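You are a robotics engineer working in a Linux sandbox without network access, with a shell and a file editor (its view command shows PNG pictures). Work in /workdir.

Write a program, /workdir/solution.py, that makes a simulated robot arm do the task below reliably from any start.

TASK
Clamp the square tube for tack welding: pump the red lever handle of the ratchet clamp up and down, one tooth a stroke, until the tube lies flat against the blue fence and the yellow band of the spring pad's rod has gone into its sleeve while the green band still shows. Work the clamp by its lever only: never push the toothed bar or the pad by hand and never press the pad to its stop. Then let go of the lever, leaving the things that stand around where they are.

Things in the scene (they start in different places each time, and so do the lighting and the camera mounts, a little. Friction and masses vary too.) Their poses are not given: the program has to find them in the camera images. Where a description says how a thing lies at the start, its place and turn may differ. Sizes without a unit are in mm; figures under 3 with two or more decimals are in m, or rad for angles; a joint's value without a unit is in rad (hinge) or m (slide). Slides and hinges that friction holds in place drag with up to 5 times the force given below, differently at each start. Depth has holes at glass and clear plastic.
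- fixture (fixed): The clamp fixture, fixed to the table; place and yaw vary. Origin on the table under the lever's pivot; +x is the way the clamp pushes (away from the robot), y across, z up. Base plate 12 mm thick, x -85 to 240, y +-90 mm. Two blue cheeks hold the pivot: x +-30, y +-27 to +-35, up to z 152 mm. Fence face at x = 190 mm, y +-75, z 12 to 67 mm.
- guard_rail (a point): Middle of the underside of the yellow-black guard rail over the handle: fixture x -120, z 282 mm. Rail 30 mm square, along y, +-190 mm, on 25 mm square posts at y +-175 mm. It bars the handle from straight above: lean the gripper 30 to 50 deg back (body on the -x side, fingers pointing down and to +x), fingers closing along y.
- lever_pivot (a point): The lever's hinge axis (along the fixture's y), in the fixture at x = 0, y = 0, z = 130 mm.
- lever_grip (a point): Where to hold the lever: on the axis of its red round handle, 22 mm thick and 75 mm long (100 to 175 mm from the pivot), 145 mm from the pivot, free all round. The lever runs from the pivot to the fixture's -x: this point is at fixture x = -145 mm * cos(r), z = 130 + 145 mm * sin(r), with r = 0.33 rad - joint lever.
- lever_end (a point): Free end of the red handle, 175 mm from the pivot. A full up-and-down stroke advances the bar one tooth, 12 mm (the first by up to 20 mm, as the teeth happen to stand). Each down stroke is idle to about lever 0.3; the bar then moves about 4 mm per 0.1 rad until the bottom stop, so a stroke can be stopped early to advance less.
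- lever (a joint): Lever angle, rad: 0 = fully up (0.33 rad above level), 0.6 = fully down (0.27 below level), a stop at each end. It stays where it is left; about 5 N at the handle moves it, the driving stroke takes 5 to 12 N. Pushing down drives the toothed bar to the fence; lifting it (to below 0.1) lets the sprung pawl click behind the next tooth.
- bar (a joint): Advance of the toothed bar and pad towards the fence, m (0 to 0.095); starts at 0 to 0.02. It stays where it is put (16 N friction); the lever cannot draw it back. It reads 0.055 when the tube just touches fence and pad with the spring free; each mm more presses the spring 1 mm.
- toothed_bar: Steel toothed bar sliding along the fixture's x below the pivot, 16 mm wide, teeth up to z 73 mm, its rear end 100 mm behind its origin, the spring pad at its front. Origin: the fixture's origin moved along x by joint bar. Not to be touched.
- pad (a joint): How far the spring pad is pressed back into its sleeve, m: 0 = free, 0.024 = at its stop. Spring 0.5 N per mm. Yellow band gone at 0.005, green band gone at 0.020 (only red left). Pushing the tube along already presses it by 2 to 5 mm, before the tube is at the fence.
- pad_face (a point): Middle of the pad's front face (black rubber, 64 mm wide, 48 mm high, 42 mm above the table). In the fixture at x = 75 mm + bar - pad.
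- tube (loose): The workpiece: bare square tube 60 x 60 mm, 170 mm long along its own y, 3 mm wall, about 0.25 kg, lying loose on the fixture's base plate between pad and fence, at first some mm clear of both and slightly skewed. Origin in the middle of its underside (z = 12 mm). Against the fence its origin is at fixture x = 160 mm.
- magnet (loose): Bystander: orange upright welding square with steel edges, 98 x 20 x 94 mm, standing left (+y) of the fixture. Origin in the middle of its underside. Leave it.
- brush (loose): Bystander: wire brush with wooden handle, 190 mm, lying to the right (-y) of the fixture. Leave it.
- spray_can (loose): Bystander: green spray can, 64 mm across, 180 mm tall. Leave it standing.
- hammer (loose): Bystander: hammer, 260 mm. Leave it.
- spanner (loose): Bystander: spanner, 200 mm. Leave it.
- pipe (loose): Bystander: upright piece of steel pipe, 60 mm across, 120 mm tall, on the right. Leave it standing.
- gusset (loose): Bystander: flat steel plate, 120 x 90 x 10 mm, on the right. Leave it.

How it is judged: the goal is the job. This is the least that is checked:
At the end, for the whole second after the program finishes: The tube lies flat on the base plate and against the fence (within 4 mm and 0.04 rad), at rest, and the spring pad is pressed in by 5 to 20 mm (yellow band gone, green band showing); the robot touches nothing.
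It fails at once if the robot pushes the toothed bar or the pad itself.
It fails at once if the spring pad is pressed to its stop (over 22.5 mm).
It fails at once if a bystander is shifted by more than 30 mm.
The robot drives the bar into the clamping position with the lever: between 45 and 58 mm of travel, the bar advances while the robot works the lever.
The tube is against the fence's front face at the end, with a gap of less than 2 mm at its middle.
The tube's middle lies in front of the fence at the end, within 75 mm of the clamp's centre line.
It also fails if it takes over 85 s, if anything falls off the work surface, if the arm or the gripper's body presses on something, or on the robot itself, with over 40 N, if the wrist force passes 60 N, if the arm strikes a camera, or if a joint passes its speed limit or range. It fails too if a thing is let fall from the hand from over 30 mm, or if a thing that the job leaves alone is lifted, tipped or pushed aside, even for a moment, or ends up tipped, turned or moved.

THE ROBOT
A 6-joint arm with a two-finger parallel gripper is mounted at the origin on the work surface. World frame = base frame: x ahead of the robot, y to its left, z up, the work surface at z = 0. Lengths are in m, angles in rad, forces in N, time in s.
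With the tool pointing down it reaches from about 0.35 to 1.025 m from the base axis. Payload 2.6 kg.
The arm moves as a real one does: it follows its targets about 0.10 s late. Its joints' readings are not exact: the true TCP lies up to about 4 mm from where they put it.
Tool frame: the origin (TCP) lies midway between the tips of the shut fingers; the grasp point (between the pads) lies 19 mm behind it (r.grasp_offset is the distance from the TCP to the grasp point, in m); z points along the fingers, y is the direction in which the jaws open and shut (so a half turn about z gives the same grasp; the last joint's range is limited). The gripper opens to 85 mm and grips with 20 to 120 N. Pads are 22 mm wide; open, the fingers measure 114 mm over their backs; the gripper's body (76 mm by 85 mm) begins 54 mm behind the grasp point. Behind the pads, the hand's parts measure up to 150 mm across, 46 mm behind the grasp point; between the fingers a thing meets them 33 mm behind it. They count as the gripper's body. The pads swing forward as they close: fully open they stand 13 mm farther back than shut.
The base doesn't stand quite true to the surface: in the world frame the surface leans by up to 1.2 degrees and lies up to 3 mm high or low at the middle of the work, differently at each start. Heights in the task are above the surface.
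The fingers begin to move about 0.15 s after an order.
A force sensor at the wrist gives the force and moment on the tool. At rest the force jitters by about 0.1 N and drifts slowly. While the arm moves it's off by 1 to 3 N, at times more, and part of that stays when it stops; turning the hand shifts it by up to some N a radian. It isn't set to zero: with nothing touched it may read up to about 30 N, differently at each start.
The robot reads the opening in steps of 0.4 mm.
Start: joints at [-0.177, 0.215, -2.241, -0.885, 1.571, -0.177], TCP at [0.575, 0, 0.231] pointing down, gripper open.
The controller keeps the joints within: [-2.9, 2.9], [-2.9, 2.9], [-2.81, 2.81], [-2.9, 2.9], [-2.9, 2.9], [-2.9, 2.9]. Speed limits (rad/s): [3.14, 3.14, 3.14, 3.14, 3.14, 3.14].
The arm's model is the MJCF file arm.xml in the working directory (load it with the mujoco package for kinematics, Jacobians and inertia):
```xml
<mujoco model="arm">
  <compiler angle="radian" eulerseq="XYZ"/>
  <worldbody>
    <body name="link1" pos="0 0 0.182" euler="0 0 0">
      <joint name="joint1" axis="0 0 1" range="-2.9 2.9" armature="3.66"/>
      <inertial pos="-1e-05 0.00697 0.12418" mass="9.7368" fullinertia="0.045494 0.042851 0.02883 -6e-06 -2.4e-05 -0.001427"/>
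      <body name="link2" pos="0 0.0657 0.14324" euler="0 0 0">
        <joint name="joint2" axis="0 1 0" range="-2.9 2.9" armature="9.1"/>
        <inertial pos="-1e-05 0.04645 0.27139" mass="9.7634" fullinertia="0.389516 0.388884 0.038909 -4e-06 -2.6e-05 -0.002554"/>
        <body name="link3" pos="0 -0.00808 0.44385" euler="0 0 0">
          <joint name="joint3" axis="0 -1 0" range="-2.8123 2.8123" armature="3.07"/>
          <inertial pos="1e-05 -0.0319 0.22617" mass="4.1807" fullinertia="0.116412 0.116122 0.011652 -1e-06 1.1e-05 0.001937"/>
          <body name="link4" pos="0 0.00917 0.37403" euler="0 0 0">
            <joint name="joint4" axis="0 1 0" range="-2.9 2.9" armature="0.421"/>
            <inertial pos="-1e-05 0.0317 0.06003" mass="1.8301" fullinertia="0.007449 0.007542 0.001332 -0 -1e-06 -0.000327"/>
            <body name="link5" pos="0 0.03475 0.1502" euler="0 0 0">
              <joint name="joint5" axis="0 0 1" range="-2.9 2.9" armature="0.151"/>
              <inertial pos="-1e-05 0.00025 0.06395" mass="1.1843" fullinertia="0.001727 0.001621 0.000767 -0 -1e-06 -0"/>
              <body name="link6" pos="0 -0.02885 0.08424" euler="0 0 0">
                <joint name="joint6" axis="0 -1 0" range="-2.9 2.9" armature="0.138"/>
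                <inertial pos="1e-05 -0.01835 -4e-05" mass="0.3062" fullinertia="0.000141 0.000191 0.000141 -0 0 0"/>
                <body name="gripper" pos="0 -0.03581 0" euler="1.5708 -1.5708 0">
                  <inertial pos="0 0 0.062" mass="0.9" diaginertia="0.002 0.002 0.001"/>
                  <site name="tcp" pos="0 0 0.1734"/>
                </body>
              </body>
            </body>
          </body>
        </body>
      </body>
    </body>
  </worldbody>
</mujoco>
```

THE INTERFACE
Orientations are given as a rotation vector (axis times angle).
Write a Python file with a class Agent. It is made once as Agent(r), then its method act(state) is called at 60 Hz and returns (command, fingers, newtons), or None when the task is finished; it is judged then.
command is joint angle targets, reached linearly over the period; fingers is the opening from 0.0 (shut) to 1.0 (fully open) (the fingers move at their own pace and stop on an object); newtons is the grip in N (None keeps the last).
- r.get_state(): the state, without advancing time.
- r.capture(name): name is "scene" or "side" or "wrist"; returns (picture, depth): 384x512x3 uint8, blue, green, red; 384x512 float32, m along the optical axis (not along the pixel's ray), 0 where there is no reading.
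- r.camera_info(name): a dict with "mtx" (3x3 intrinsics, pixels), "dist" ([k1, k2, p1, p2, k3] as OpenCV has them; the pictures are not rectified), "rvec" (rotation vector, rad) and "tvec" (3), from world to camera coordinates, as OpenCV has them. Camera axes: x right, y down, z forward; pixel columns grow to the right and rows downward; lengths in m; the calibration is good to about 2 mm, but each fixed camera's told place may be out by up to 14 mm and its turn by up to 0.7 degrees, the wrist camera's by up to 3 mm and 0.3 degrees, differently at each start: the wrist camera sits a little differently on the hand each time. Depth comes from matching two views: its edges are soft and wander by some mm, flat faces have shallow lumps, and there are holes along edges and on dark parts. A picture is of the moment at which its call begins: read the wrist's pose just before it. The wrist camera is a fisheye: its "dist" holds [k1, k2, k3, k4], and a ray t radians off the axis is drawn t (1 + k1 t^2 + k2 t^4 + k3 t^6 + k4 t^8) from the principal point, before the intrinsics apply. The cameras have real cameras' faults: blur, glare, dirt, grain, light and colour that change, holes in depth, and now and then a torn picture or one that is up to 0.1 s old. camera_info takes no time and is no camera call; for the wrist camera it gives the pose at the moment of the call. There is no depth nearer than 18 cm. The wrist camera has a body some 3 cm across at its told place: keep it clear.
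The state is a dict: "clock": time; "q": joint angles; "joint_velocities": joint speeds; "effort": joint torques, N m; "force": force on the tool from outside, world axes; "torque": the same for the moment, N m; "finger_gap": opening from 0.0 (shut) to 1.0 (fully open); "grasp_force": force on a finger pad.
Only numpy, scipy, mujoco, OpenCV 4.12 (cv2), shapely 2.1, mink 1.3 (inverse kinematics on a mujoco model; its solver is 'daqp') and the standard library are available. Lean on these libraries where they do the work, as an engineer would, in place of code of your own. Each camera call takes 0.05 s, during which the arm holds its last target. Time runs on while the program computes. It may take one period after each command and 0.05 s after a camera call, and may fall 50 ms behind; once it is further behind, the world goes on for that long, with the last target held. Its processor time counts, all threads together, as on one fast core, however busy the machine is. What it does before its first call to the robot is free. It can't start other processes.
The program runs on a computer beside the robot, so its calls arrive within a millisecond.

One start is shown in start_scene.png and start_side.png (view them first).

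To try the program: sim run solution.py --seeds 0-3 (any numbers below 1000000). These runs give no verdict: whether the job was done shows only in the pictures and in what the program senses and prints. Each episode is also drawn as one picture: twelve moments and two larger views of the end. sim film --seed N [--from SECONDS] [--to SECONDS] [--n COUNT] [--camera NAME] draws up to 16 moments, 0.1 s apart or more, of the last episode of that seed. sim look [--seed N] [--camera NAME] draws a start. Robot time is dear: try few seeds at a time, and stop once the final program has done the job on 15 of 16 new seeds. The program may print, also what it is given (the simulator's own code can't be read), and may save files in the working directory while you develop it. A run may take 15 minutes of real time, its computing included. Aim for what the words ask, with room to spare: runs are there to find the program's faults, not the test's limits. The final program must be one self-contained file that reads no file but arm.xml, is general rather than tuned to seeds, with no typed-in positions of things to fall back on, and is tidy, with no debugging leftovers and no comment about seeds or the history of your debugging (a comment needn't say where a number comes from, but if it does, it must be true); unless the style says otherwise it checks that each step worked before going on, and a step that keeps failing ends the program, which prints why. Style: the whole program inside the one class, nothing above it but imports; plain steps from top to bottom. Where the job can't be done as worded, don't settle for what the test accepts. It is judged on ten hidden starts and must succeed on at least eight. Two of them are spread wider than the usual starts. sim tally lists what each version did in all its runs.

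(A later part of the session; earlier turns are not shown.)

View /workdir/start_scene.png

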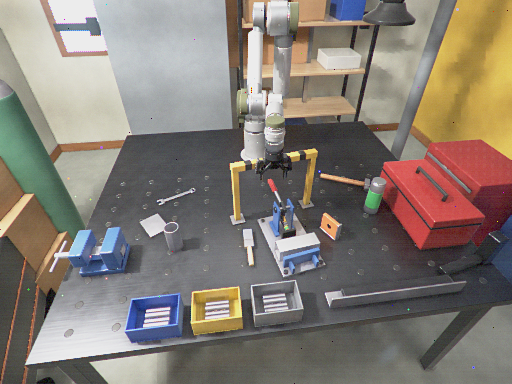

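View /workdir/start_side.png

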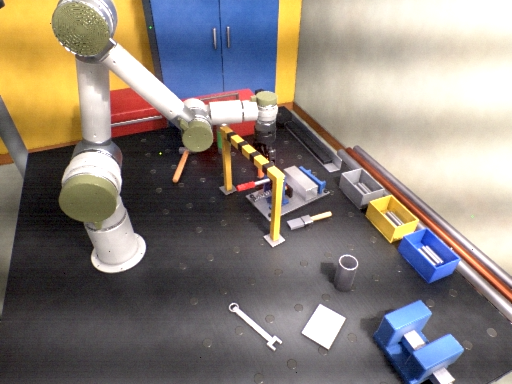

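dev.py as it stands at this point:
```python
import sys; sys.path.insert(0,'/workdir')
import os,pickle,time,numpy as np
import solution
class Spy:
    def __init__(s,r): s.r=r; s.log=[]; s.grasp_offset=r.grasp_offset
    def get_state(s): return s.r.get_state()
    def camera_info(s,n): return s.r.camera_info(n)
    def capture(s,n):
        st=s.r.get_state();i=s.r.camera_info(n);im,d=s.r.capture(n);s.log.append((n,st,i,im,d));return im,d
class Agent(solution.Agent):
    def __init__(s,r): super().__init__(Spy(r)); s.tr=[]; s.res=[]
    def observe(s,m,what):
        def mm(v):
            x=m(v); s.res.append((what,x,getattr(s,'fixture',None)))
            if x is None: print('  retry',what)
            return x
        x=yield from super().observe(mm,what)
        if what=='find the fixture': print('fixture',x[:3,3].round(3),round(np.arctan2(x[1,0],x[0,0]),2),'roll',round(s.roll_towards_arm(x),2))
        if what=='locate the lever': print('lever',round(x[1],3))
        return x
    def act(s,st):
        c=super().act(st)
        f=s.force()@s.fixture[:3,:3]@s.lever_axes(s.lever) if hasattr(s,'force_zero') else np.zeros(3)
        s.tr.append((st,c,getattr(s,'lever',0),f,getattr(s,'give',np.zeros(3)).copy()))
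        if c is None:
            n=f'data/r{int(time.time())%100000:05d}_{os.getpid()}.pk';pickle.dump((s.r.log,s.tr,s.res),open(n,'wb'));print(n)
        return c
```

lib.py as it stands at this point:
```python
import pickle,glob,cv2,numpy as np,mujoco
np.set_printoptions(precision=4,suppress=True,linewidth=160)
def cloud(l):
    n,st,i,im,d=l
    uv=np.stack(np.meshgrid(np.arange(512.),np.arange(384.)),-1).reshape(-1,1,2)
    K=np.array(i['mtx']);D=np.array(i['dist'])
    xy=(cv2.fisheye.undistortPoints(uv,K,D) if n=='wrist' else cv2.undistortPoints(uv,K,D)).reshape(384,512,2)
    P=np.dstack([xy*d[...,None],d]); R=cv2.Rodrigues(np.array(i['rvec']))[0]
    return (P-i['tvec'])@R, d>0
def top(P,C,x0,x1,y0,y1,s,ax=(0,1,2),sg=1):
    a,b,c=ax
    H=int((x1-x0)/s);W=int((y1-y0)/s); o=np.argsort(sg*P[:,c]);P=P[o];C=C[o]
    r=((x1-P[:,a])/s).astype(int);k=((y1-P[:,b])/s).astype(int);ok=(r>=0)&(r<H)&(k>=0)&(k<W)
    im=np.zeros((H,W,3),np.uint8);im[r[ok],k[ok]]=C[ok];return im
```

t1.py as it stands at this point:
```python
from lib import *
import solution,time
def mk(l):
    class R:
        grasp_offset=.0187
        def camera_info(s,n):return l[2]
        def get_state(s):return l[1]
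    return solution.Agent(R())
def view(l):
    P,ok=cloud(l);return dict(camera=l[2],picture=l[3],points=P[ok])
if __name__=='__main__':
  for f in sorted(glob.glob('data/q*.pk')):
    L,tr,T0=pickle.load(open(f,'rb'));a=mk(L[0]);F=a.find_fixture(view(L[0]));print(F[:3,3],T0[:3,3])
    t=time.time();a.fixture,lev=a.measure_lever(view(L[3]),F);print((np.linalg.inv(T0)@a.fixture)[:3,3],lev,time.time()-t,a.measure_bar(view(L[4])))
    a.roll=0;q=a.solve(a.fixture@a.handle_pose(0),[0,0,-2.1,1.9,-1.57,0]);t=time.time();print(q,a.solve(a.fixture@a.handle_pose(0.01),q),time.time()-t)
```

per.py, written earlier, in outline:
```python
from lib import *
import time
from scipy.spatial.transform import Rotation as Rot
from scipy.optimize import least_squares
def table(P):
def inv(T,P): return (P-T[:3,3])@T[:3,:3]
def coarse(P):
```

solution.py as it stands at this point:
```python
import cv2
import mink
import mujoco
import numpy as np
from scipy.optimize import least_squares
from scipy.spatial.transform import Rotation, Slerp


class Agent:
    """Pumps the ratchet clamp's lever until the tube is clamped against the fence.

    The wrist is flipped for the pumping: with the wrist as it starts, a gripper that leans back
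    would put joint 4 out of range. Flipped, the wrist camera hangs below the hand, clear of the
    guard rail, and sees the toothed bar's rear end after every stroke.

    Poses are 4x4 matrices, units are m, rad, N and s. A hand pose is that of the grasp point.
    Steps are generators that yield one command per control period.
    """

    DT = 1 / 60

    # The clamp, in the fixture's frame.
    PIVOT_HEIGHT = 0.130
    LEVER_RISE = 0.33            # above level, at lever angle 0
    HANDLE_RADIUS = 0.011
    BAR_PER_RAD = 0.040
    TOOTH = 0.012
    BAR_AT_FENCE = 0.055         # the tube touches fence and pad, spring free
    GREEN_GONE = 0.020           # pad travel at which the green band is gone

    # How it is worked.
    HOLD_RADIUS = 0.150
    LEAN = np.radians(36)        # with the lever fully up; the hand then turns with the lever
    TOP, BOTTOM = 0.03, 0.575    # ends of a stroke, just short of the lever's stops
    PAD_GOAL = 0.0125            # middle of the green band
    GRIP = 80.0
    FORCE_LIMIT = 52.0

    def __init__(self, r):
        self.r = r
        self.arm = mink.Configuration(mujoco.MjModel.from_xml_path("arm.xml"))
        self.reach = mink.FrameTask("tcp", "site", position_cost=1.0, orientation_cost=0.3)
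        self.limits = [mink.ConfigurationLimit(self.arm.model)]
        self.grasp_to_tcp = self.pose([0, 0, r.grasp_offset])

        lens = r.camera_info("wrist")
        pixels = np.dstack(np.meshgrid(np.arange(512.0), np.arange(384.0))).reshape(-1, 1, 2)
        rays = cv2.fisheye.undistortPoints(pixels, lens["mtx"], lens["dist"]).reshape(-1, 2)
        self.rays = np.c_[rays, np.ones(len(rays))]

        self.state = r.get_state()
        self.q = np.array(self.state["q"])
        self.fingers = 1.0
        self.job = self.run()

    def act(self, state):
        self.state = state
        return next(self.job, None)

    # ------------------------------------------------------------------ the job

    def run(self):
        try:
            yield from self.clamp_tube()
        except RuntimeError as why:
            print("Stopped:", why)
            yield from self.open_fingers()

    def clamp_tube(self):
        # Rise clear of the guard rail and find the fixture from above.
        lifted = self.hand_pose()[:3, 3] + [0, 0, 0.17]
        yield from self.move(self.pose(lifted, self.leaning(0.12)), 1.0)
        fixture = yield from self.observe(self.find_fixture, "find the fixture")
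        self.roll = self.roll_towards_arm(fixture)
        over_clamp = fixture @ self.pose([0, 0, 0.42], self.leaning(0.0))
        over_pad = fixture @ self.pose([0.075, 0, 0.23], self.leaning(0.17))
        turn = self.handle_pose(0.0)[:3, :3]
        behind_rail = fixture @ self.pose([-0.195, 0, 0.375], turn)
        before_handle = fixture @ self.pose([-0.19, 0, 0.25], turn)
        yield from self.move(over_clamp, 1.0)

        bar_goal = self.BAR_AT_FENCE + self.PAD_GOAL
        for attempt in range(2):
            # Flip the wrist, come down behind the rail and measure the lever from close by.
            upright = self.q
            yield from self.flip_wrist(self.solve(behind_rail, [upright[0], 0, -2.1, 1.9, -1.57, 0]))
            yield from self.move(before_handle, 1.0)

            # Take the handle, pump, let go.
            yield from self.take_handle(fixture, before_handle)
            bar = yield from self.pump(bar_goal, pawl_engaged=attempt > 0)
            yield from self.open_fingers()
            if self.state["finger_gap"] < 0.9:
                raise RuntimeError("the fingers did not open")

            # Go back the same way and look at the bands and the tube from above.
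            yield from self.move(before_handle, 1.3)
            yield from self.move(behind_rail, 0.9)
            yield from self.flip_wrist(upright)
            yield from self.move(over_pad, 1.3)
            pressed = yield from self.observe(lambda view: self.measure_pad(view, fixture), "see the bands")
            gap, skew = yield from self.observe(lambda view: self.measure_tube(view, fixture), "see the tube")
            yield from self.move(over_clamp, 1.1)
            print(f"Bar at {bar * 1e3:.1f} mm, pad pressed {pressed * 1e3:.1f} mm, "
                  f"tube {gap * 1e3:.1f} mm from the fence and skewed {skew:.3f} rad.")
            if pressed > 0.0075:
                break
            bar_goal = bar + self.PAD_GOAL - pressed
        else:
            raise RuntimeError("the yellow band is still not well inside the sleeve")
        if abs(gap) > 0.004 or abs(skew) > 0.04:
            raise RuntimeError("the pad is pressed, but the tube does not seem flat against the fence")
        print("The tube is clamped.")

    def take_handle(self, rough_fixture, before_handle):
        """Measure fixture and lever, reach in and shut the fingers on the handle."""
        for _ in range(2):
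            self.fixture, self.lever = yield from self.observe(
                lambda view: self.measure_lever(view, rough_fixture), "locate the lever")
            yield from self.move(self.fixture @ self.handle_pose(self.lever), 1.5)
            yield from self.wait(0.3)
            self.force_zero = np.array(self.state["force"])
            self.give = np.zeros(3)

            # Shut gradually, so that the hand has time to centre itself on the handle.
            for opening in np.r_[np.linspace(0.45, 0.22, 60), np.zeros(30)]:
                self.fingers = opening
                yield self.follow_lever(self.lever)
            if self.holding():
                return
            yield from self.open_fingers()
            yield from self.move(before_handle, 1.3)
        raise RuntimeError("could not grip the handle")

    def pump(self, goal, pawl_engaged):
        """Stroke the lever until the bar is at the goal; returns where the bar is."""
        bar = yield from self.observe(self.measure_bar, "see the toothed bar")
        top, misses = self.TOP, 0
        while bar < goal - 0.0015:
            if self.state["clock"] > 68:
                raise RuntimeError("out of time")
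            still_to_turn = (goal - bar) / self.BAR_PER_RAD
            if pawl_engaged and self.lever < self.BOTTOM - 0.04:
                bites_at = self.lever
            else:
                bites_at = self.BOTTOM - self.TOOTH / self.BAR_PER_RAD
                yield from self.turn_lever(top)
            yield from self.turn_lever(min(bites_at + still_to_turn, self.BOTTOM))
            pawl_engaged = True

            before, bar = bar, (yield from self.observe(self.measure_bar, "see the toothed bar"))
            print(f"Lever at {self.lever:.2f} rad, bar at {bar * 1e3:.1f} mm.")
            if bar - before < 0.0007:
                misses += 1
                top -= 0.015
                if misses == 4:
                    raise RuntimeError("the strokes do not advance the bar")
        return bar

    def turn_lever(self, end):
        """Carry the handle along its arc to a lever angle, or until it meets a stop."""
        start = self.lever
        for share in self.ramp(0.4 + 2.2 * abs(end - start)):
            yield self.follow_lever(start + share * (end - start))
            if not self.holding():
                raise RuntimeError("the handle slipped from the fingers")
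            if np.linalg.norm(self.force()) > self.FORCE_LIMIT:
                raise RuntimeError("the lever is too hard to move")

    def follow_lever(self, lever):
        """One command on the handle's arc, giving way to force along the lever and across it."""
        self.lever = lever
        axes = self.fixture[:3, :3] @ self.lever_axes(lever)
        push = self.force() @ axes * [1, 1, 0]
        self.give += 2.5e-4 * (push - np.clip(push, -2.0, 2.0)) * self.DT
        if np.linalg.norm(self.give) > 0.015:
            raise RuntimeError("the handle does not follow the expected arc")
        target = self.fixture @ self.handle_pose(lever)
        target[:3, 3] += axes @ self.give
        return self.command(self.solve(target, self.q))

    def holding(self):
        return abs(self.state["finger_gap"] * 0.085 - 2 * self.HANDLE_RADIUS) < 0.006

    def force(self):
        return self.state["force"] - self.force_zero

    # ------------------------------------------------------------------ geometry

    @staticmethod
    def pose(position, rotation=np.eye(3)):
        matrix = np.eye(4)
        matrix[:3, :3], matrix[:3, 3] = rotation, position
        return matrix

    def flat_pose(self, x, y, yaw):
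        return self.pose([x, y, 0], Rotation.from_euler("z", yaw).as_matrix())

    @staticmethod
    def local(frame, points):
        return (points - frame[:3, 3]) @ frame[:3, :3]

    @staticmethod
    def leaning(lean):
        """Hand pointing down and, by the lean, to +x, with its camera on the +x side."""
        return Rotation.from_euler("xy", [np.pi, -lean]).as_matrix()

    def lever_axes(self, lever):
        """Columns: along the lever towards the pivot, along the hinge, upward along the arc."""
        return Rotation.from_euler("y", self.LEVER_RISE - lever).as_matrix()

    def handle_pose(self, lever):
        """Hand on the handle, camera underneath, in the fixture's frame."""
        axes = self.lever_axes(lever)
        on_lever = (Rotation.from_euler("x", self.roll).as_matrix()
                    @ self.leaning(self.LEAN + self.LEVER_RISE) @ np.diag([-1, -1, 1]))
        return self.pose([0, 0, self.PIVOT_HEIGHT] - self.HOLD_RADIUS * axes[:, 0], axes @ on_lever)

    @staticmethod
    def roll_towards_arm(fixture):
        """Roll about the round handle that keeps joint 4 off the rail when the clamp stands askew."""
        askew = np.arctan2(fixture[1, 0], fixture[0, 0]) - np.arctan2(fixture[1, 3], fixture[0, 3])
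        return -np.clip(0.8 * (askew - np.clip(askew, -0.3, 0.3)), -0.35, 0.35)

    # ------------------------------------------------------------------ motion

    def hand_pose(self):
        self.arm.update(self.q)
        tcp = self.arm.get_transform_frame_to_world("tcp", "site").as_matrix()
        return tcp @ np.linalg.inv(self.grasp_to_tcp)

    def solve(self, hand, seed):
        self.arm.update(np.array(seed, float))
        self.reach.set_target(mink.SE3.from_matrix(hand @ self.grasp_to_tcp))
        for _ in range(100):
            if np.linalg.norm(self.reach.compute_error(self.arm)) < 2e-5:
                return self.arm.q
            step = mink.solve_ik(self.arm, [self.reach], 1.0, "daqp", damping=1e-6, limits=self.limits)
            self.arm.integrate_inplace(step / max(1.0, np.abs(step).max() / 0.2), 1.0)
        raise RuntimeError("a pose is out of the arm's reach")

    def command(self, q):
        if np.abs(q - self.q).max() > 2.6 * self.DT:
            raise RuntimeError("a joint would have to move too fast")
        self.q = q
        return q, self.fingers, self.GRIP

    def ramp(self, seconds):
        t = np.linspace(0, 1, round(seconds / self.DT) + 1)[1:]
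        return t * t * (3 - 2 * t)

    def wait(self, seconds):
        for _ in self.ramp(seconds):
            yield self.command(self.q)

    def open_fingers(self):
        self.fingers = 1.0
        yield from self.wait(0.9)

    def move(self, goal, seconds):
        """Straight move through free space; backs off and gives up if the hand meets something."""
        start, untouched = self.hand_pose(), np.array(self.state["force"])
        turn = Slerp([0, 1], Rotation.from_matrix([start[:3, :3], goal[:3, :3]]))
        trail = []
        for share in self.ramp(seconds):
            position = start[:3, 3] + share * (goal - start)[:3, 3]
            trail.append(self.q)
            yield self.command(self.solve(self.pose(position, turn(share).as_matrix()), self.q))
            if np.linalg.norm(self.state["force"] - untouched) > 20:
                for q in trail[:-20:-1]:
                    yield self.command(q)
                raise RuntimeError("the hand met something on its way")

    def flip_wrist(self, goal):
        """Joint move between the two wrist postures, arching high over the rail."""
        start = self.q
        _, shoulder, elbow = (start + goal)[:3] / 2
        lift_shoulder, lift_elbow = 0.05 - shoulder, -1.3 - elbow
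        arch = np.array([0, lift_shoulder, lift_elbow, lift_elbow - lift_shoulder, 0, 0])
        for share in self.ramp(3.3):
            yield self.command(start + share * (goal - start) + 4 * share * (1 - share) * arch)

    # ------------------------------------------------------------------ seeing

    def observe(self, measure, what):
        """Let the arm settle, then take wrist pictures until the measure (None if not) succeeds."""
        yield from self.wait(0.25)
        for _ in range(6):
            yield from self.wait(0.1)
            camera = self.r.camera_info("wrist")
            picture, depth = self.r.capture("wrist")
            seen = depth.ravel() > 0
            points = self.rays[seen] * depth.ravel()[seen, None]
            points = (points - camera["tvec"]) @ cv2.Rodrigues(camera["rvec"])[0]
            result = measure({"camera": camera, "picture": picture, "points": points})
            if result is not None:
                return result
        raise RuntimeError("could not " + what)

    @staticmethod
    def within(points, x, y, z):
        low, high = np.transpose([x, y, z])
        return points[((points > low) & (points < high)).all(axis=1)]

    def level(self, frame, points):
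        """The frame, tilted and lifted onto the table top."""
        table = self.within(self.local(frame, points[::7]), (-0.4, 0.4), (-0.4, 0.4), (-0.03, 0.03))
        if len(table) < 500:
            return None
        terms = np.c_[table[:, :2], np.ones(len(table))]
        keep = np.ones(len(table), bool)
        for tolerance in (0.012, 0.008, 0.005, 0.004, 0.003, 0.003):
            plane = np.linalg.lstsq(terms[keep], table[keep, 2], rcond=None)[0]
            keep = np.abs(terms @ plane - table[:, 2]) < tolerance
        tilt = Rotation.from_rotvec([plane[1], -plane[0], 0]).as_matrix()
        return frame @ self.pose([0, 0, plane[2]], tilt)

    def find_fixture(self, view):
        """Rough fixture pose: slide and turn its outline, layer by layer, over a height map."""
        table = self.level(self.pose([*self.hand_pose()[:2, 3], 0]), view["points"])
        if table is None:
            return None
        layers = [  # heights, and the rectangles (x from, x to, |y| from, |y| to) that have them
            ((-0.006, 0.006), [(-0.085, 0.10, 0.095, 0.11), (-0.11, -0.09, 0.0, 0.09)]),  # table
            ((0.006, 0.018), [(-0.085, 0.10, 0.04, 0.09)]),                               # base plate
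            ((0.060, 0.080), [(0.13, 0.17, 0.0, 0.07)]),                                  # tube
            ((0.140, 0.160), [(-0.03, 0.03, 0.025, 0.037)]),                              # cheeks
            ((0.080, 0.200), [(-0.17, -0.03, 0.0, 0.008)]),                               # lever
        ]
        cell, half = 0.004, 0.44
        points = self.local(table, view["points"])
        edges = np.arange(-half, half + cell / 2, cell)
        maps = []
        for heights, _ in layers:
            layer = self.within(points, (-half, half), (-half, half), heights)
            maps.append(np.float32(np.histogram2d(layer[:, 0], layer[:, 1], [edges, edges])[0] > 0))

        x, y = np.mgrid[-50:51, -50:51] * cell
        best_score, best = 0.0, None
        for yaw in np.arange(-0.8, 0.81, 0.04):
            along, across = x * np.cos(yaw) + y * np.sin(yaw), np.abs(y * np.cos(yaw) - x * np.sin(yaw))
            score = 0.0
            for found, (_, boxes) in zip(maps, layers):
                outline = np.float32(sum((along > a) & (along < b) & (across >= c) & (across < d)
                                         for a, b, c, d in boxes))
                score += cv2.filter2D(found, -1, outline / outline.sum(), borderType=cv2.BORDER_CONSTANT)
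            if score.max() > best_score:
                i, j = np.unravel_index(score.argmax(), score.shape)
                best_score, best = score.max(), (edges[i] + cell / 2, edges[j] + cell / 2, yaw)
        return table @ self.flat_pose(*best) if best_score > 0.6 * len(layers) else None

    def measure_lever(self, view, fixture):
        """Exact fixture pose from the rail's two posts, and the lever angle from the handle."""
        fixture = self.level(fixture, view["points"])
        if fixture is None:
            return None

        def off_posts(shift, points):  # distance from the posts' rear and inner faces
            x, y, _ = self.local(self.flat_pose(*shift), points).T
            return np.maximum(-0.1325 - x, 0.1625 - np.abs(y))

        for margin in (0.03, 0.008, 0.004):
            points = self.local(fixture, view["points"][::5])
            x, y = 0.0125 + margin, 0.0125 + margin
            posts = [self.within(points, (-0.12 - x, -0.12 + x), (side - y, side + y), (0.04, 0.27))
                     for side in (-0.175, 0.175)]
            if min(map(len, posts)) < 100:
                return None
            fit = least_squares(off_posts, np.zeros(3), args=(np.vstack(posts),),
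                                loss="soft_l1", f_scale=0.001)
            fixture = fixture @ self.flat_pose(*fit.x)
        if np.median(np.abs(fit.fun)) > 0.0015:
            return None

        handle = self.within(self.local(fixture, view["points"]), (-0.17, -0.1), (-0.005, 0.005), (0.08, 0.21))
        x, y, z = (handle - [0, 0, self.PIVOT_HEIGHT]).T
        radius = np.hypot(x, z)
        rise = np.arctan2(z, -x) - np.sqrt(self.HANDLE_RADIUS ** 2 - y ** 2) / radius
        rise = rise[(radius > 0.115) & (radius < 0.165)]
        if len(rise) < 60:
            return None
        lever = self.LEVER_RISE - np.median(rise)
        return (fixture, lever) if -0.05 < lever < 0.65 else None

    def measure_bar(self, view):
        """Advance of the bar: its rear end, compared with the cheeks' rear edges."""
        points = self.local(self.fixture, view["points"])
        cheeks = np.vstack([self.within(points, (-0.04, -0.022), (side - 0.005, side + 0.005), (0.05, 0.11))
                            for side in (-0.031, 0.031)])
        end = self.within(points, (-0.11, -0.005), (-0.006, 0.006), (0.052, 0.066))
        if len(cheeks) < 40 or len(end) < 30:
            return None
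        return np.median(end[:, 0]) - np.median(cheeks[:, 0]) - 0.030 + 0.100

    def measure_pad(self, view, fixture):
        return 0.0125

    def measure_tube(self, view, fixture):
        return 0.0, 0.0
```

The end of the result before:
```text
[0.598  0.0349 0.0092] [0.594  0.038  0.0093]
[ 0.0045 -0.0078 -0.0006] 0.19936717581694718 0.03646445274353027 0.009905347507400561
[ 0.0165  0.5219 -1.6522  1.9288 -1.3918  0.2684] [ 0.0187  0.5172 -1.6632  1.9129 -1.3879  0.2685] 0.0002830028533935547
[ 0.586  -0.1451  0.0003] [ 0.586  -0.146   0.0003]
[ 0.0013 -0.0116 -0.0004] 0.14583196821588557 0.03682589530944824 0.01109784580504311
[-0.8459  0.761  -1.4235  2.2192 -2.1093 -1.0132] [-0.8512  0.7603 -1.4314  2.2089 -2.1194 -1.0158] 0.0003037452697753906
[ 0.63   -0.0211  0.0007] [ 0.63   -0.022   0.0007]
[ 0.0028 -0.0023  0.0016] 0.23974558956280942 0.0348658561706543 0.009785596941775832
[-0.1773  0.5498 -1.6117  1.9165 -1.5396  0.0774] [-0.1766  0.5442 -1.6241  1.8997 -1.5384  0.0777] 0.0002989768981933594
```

```bash
cd /workdir; sim run dev.py --seeds 0-1
cat > plot.py <<'E'
import sys
from lib import *
def plot(f):
    L,tr,res=pickle.load(open(f,'rb'));t=np.array([x[0]['clock'] for x in tr]);lev=np.array([x[2] for x in tr]);F=np.array([x[3] for x in tr]);G=np.array([x[4] for x in tr]);gap=np.array([x[0]['finger_gap'] for x in tr])
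    k=np.where(gap<.9)[0];a,b=k[0]-20,k[-1]+20;im=np.full((400,1600,3),255,np.uint8);X=(t[a:b]-t[a])*1600/(t[b]-t[a])
    for v in range(-50,51,10):cv2.line(im,(0,200-4*v),(1600,200-4*v),(220,)*3);cv2.putText(im,str(v),(0,200-4*v),0,.4,(0,0,0))
    for s in range(int(t[a])+1,int(t[b])+1):x=int((s-t[a])*1600/(t[b]-t[a]));cv2.putText(im,str(s),(x,395),0,.4,(0,0,0))
    for y,c in((F[:,0],(0,0,255)),(F[:,1],(0,160,0)),(F[:,2],(255,0,0)),(-lev*50+50,(0,0,0)),(G[:,0]*2e3,(180,180,255)),(G[:,1]*2e3,(140,230,140)),(gap*85,(200,0,200))):cv2.polylines(im,[np.int32(np.c_[X,200-4*y[a:b]])],False,c,1,cv2.LINE_AA)
    cv2.putText(im,f,(600,15),0,.5,(0,0,0));return im
fs=sorted(glob.glob('data/r*.pk'))[-int(sys.argv[1]):] if len(sys.argv)==2 and sys.argv[1].isdigit() else sys.argv[1:]
cv2.imwrite('a.png',np.vstack([plot(f) for f in fs]))
E
python plot.py 2
```

View /workdir/a.png

```text
seed 0: ran (39.33 s, 0.73 s of it while the program computed)
  peaks (forces smoothed over 0.04 s; joint_speed as a share of its limit): {'wrist_N': 18.39, 'joint_speed': 0.46}
  printed:
    fixture [0.601 0.035 0.009] -0.28 roll 0.03
    lever 0.198
    Lever at 0.57 rad, bar at 24.4 mm.
    Lever at 0.57 rad, bar at 36.4 mm.
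    Lever at 0.57 rad, bar at 48.5 mm.
    Lever at 0.57 rad, bar at 60.2 mm.
    Lever at 0.46 rad, bar at 68.7 mm.
    Bar at 68.7 mm, pad pressed 12.5 mm, tube 0.0 mm from the fence and skewed 0.000 rad.
    The tube is clamped.
    data/r13615_9790.pk
seed 1: ran (38.93 s, 0.39 s of it while the program computed)
  peaks (forces smoothed over 0.04 s; joint_speed as a share of its limit): {'wrist_N': 23.81, 'joint_speed': 0.53}
  printed:
    fixture [ 0.585 -0.145  0.   ] 0.28 roll -0.18
    lever 0.149
    Lever at 0.57 rad, bar at 23.7 mm.
    Lever at 0.57 rad, bar at 35.8 mm.
    Lever at 0.57 rad, bar at 48.0 mm.
    Lever at 0.57 rad, bar at 59.7 mm.
    Lever at 0.47 rad, bar at 68.7 mm.
    Bar at 68.7 mm, pad pressed 12.5 mm, tube 0.0 mm from the fence and skewed 0.000 rad.
    The tube is clamped.
    data/r13614_9791.pk
seed 0 drawn, picture: /workdir/pics/film_11_0.png
seed 1 drawn, picture: /workdir/pics/film_11_1.png
2 run
```

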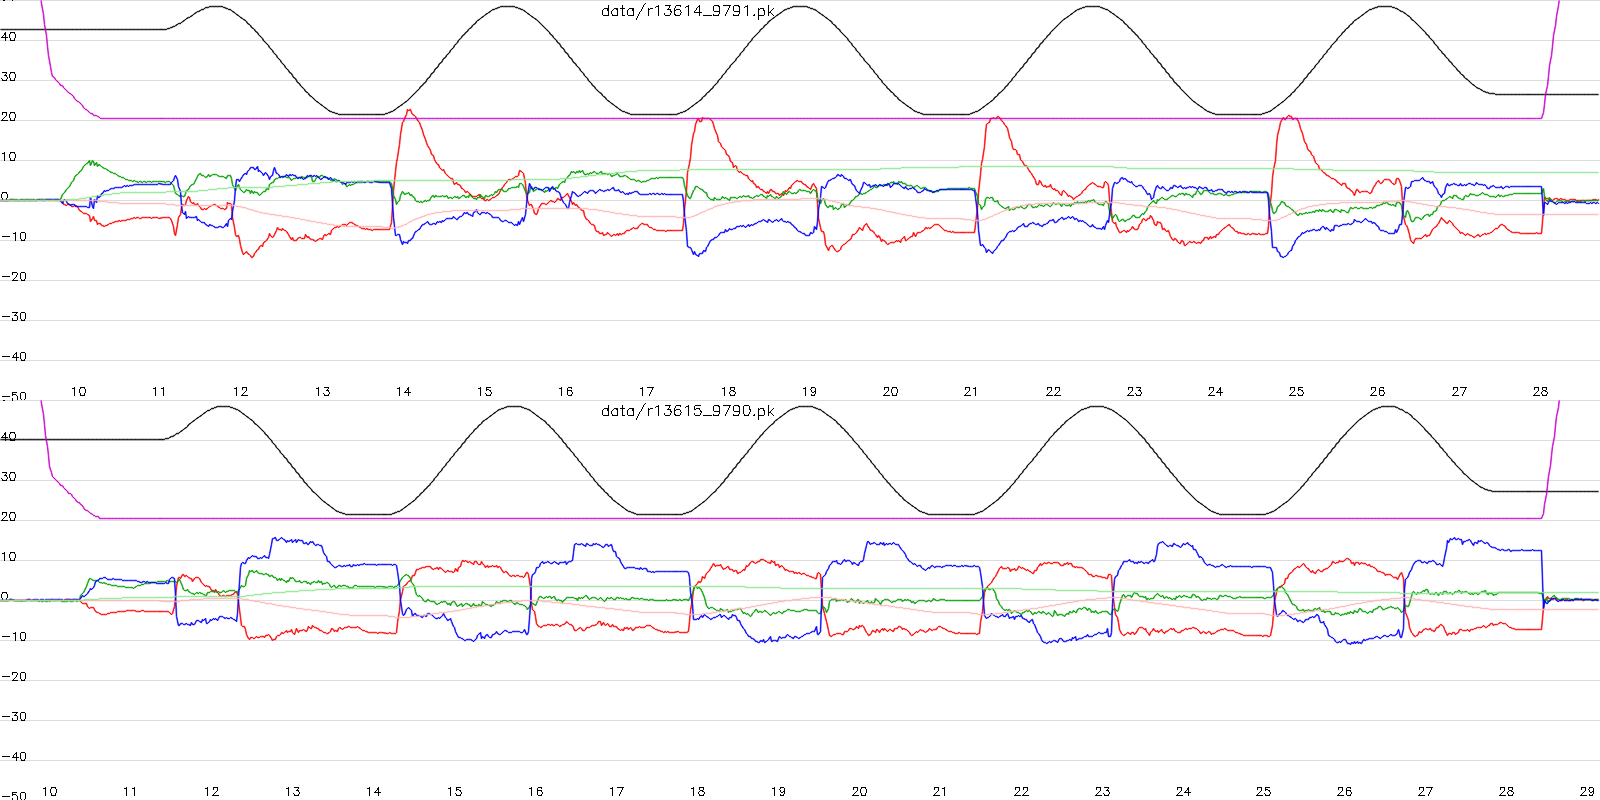

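```bash
cd /workdir; cat > v5.py <<'E'
from t1 import *
from per import inv
def ortho(l,F,x,y,z):
    X,Y=np.meshgrid(x,y,indexing='ij');P=np.dstack([X,Y,0*X+z]).reshape(-1,1,3)@F[:3,:3].T+F[:3,3];c=l[2]
    uv=cv2.fisheye.projectPoints(P,c['rvec'],c['tvec'],c['mtx'],c['dist'])[0].reshape(*X.shape,2).astype(np.float32);return cv2.remap(l[3],uv,None,cv2.INTER_LINEAR)
ims=[];items=[]
for f in sorted(glob.glob('data/r*.pk'))[:2]:
    L,tr,res=pickle.load(open(f,'rb'));items.append((L[-2],res[0][1]));ims.append(np.hstack([L[-3][3],cv2.applyColorMap(np.uint8(np.clip(L[-3][4]/.5,0,1)*255),cv2.COLORMAP_TURBO),L[-2][3]]))
    print([r[1] for r in res if 'bar' in r[0]])
for f in sorted(glob.glob('data/q*.pk')):
    L,tr,T=pickle.load(open(f,'rb'));items.append((L[2],T))
o=[]
for l,F in items:
    a=ortho(l,F,np.arange(.15,.03,-.0003),np.arange(.045,-.045,-.0003),.05)[:400,:300]
    P,ok=cloud(l);Q=inv(F,P[ok]);Z=cv2.applyColorMap(np.uint8(np.clip(Q[:,2]/.09,0,1)*255),cv2.COLORMAP_TURBO)[:,0]
    b=cv2.resize(top(Q,Z,.05,.25,-.1,.1,.001),(300,300),interpolation=0);o.append(np.vstack([a,b]))
o=np.hstack(o);ims.append(np.pad(o,((0,0),(0,36),(0,0))));cv2.imwrite('a.png',np.vstack(ims))
E
python v5.py
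```

View /workdir/a.png

```text
[np.float64(0.01086117188467918), np.float64(0.023745581569727767), np.float64(0.0358097068037979), np.float64(0.047972584524759825), np.float64(0.05969734153403713), np.float64(0.06873405175912067)]
[np.float64(0.009632009493463628), np.float64(0.02439228751677569), np.float64(0.036415707310391995), np.float64(0.04845168492702766), np.float64(0.060200341056336155), np.float64(0.06870698676181017)]
```

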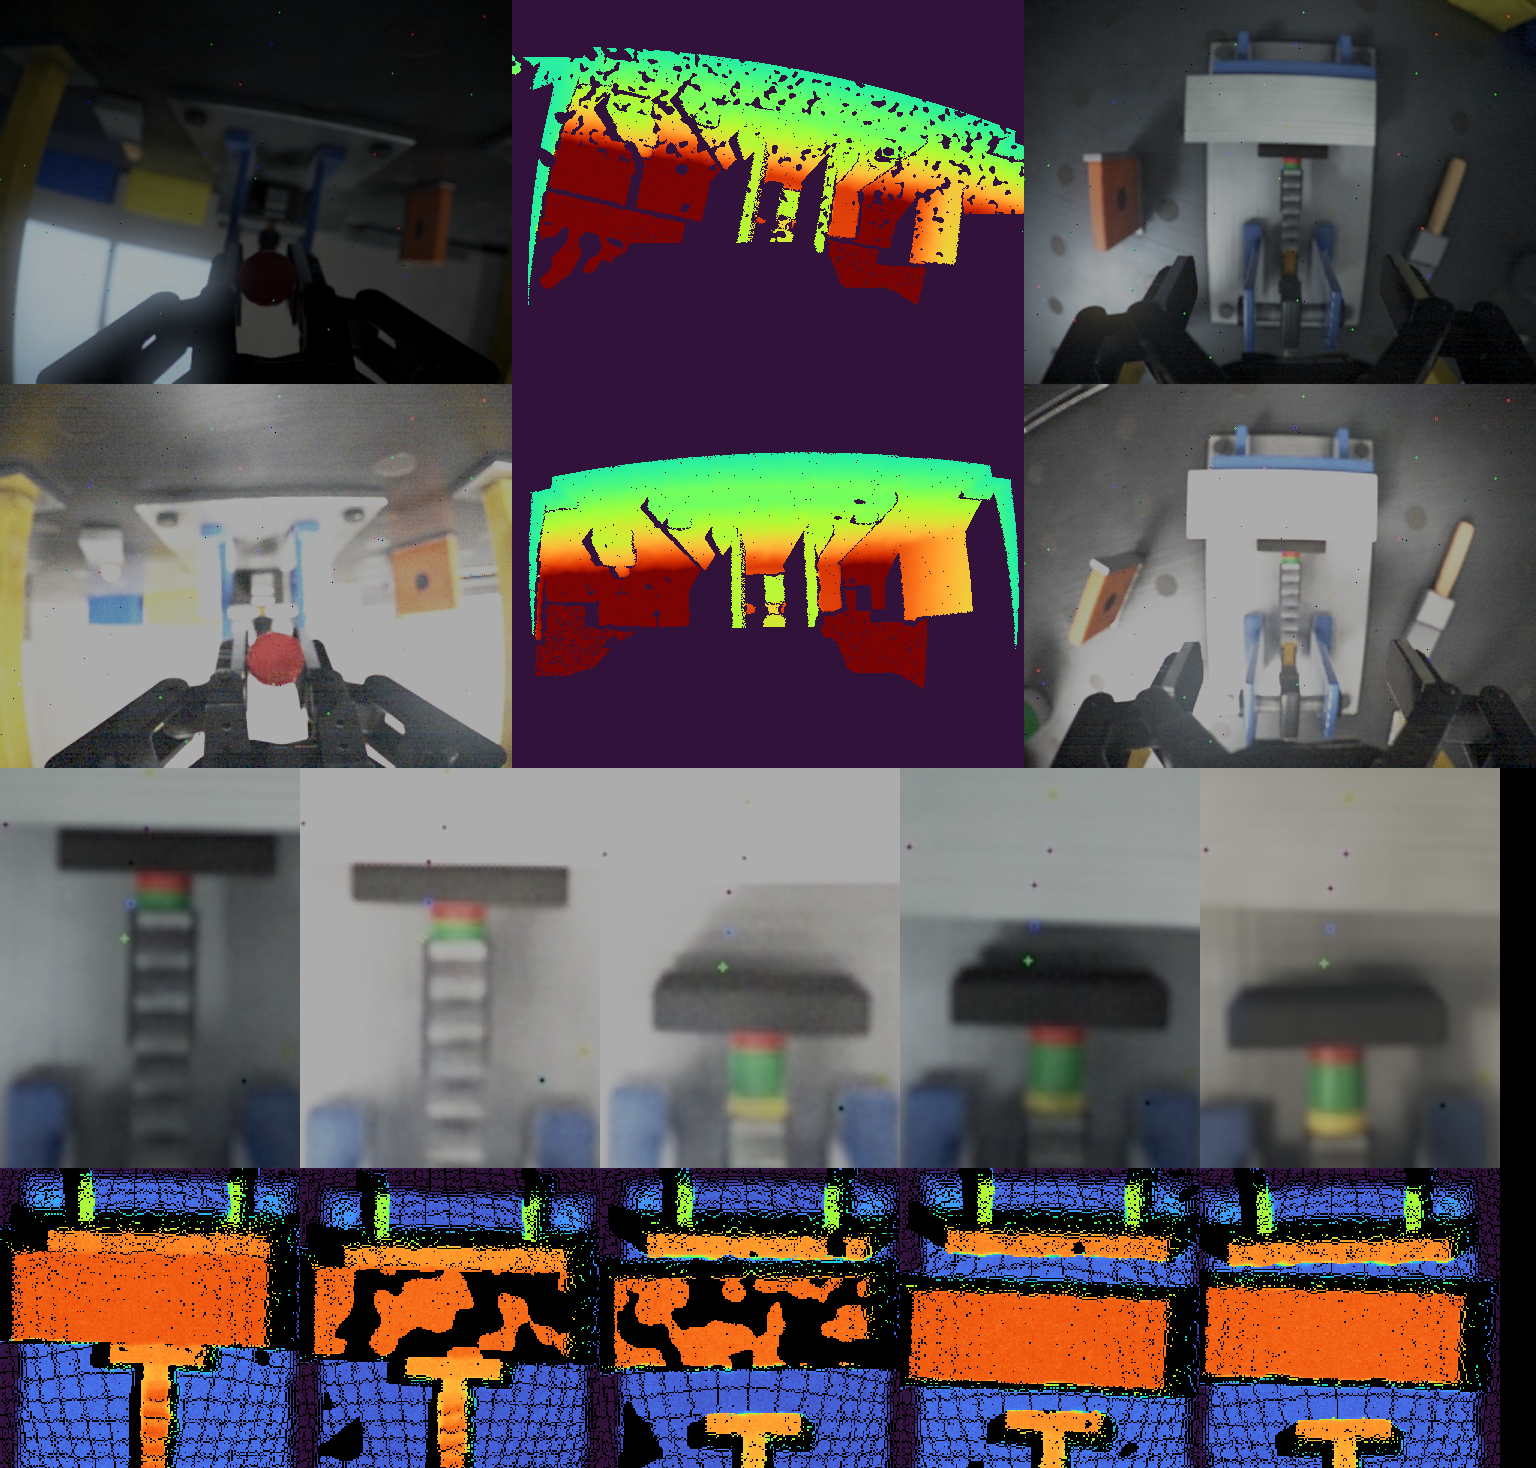

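```bash
cd /workdir; python - <<'E'
s=open('solution.py').read()
def rep(a,b):
    global s
    assert s.count(a)==1,a
    s=s.replace(a,b)
s=s[:s.index('    def measure_bar')]+'''    def measure_bar(self, view):
        """Advance of the bar: its rear end (x = bar - 0.1) against the cheeks' rear edges (x = -0.03)."""
        points = self.local(self.fixture, view["points"])
        cheeks = np.vstack([self.within(points, (-0.04, -0.022), (y - 0.005, y + 0.005), (0.04, 0.12))
                            for y in (-0.031, 0.031)])[:, 0]
        end = self.within(points, (-0.11, -0.005), (-0.006, 0.006), (0.052, 0.066))[:, 0]
        if len(cheeks) < 30 or len(end) < 20 or median_abs_deviation(end) > 0.0015:
            return None
        return np.median(end) - np.median(cheeks) - 0.03 + 0.1

    def plan_view(self, view, fixture, x, y, height):
        """Blue, green and red of a level patch of the fixture: rows along x, columns along y."""
        rows, columns = np.meshgrid(np.arange(*x, self.PIXEL), np.arange(*y, self.PIXEL), indexing="ij")
        patch = np.dstack([rows, columns, np.full_like(rows, height)]) @ fixture[:3, :3].T + fixture[:3, 3]
        camera = view["camera"]
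        pixels, _ = cv2.fisheye.projectPoints(
            patch.reshape(-1, 1, 3), camera["rvec"], camera["tvec"], camera["mtx"], camera["dist"])
        picture = np.float32(cv2.medianBlur(view["picture"], 3))
        return cv2.split(cv2.remap(picture, np.float32(pixels).reshape(*rows.shape, 2), None, cv2.INTER_LINEAR))

    def measure_pad(self, view, fixture):
        """How far the pad is pressed in, from how much of the green band shows."""
        blue, green, red = self.plan_view(view, fixture, (0.07, 0.14), (-0.018, 0.018), 0.05)
        greenness = cv2.blur(green - np.maximum(red, blue), (16, 1))
        greenness -= np.median(greenness)
        along_rod = greenness[:, greenness.max(axis=0).argmax()]
        if along_rod.max() < 10:
            return None
        return self.GREEN_GONE - self.PIXEL * np.sum(along_rod > 0.4 * along_rod.max())

    def measure_tube(self, view, fixture):
        """The tube's gap and skew: any gap uncovers the fence's face and widens the blue stripe."""
        blue, _, red = self.plan_view(view, fixture, (0.16, 0.225), (-0.065, 0.065), 0.07)
        blueness = (blue - red) / (blue + red + 1)
        background, stripe = np.percentile(blueness, [30, 88])
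        if stripe - background < 0.06:
            return None
        widths = self.PIXEL * np.sum(blueness > (stripe + background) / 2, axis=0)
        y = self.PIXEL * (np.arange(len(widths)) - len(widths) / 2)
        line = least_squares(lambda p: p[0] + p[1] * y - widths, [np.median(widths), 0.0],
                             loss="cauchy", f_scale=0.0005)
        return line.x[0] - self.FENCE_THICKNESS, line.x[1]
'''
rep("from scipy.spatial.transform import Rotation, Slerp\n","from scipy.spatial.transform import Rotation, Slerp\nfrom scipy.stats import median_abs_deviation\n")
rep("    DT = 1 / 60\n","    DT = 1 / 60\n    PIXEL = 0.0005               # of a plan view\n")
rep("    BAR_PER_RAD","    FENCE_THICKNESS = 0.015      # as measured in wrist pictures\n    BAR_PER_RAD") if 0 else None
rep("    HANDLE_RADIUS = 0.011\n","    HANDLE_RADIUS = 0.011\n    FENCE_THICKNESS = 0.015      # as measured in wrist pictures\n")
rep("""(-0.11, -0.09, 0.0, 0.09)]),  # table
            ((0.006, 0.018), [(-0.085, 0.10, 0.04, 0.09)]),                               # base plate
            ((0.060, 0.080), [(0.13, 0.17, 0.0, 0.07)]),                                  # tube
            ((0.140, 0.160), [(-0.03, 0.03, 0.025, 0.037)]),                              # cheeks
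            ((0.080, 0.200), [(-0.17, -0.03, 0.0, 0.008)]),                               # lever
""","""(-0.11, -0.085, 0.0, 0.09)]),  # table
            ((0.006, 0.018), [(-0.085, 0.09, 0.04, 0.09)]),                                # base plate
            ((0.060, 0.080), [(0.135, 0.155, 0.0, 0.06)]),                                 # tube
            ((0.140, 0.160), [(-0.03, 0.03, 0.025, 0.037)]),                               # cheeks
            ((0.080, 0.200), [(-0.15, 0.015, 0.0, 0.008)]),                                # lever
""")
open('solution.py','w').write(s)
E
cat > t2.py <<'E'
from t1 import *
from per import inv,planar
from scipy.optimize import least_squares
def postfit(P,T):
    f=lambda p,Q:(lambda R:np.maximum(R[:,0]+.1075,.1625-abs(R[:,1])))(inv(planar(*p),Q))
    for m in(.02,.006):
        Q=inv(T,P);Q=Q[(abs(Q[:,0]+.12)<.0125+m)&(abs(abs(Q[:,1])-.175)<.0125+m)&(Q[:,2]>.03)&(Q[:,2]<.27)];T=T@planar(*least_squares(f,[0,0,0],args=(Q,),loss='soft_l1',f_scale=.001).x)
    return T
for f in sorted(glob.glob('data/*.pk')):
    D=pickle.load(open(f,'rb'));k=f[5];L=D if k=='p' else D[0];l=L[5 if k=='p' else 0];a=mk(l);v=view(l);F=a.find_fixture(v);E=np.linalg.inv(postfit(v['points'],F))@F
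    print(f,'coarse err',(E[:2,3]*1e3).round(1),round(E[1,0],3),end=' ')
    if k!='p':
        v=view(L[2] if k=='q' else L[-1]);print('pad',a.measure_pad(v,F),'tube',np.array(a.measure_tube(v,F)),end='')
    print()
    if k=='r':
        for l,r in zip(L,D[2]):
            if 'bar' in r[0]:
                a.fixture=r[2];Q=a.local(a.fixture,view(l)['points']);c=np.vstack([a.within(Q,(-.04,-.022),(y-.005,y+.005),(.04,.12)) for y in(-.031,.031)])[:,0];e=a.within(Q,(-.11,-.005),(-.006,.006),(.052,.066))[:,0]
                print('    ',len(c),round(np.median(c)*1e3,1),len(e),round(np.median(abs(e-np.median(e)))*1e3,2),a.measure_bar(view(l)))
E
python t2.py
```

```text
data/p0_1029.pk coarse err [0.8 0.6] -0.012 
data/p1_1028.pk coarse err [1.3 0. ] -0.014 
data/p2_1035.pk coarse err [-2.8 -0.6] -0.015 
data/p3_1032.pk coarse err [-2.1 -1. ] -0.019 
data/p4_2323.pk coarse err [-2.1  0.6] 0.022 
data/p5_2320.pk coarse err [1.9 0.9] -0.016 
data/q6_7078.pk coarse err [3.4 0.1] -0.017 pad 0.016 tube [0.0022 0.0055]
data/q7_7076.pk coarse err [-1.  1.] 0.03 pad 0.0165 tube [0.0029 0.0022]
data/q8_7079.pk coarse err [-1. -1.] -0.021 pad None tube [ 0.0008 -0.0018]
data/r13614_9791.pk coarse err [ 0.6 -0.1] -0.014 pad 0.0145 tube [-0.002 -0.016]
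     1116 -29.5 250 0.56 0.010792437223794443
     1034 -30.2 348 0.58 0.02371350746401095
     1202 -30.4 293 0.51 0.03574964754412255
     1175 -30.4 294 0.52 0.047952962708180905
     1067 -30.4 163 0.52 0.059670968009871234
     1188 -30.2 178 0.56 0.06871670461444965
data/r13615_9790.pk coarse err [ 1.9 -0.3] -0.017 pad 0.015 tube [-0.0028  0.0028]
     1170 -30.7 343 0.68 0.00965461326042874
     1212 -31.7 397 0.58 0.024385635126160973
     1216 -31.8 352 0.49 0.03644935176962015
     1222 -31.7 321 0.59 0.0484791986365606
     1187 -31.7 295 0.65 0.06023116593578106
     1212 -31.5 253 0.63 0.06874035163780146
```

```bash
cd /workdir; cat > t3.py <<'E'
from t1 import *
o=[]
for f in sorted(glob.glob('data/[qr]*.pk')):
    L=pickle.load(open(f,'rb'))[0];k=f[5];a=mk(L[0]);F=a.find_fixture(view(L[0]));v=view(L[2] if k=='q' else L[-1])
    b,g,r=a.plan_view(v,F,(.16,.225),(-.065,.065),.07);n=(b-r)/(b+r+1)
    print(f,np.int32(np.median(n[::2,100:160],axis=1)*100))
    o.append(np.vstack([np.dstack([b,g,r]),np.dstack([n*400]*3)]))
    b,g,r=a.plan_view(v,F,(.04,.14),(-.018,.018),.05);G=cv2.blur(g-np.maximum(r,b),(16,1));G-=np.median(G);p=G[:,G.max(0).argmax()];print('  green',p.max(),[(p>t*p.max()).sum()/2 for t in(.25,.4,.5)])
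cv2.imwrite('a.png',np.uint8(np.clip(np.hstack(o),0,255)))
E
python t3.py
```

View /workdir/a.png

```text
data/q6_7078.pk [ 0  0  0  0  0  0  0  0  0  0  0  0  0  0  0  2  2  2  3  4  5  8 11 14 18 21 22 22 21 21 21 21 21 21 21 21 20 19 16 11  6  2  0 -1 -1 -1 -1 -1 -2 -2 -1 -1 -1
 -1 -1 -2 -2 -1  0  0  0  0  0  0  0]
  green 43.38269 [np.float64(14.0), np.float64(13.0), np.float64(12.5)]
data/q7_7076.pk [ 2  2  2  2  2  2  3  6  7  8  8  9  9  9  9  9 10 10 12 12 11 12 12 13 15 16 18 19 21 23 27 30 32 33 33 33 33 33 33 33 33 32 31 30 26 21 15  9  6  5  4  4  4
  4  4  4  4  4  3  3  3  3  4  5  6]
  green 38.66913 [np.float64(14.5), np.float64(14.0), np.float64(13.5)]
data/q8_7079.pk [-4 -4 -4 -4 -4 -4 -4 -4 -4 -4 -4 -4 -3 -3 -3 -1  0 -1  0  0  0  0  1  2  2  2  3  4  6  9 14 18 21 23 23 24 24 23 23 23 23 23 22 18 12  5  0 -2 -3 -4 -4 -4 -4
 -4 -4 -4 -4 -4 -4 -4 -4 -4 -3 -2  0]
  green 45.296875 [np.float64(14.0), np.float64(13.0), np.float64(12.5)]
data/r13614_9791.pk [ 2  2  2  2  2  2  2  2  2  2  2  2  2  2  2  2  2  2  2  2  2  2  2  2  2  2  2  2  3  5 10 21 29 32 33 33 33 33 33 33 32 30 26 20 13  8  5  4  3  3  4  4  4
  4  4  4  4  4  3  3  3  4  7  9  9]
  green 35.99359 [np.float64(6.0), np.float64(5.5), np.float64(4.5)]
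data/r13615_9790.pk [ 0  0  0  0  0  0  0  0  0  0  0  0  0  0  0  0  0  0  0  0  0  0  0  0  0  0  0  0  2  9 23 24 25 24 24 23 23 23 22 20 17 11  5  1  0 -1 -2 -2 -2 -2 -1 -1 -1
 -1 -2 -2 -2 -2 -2 -1 -1 -1 -1 -1 -1]
  green 44.748047 [np.float64(6.0), np.float64(5.0), np.float64(4.0)]
```

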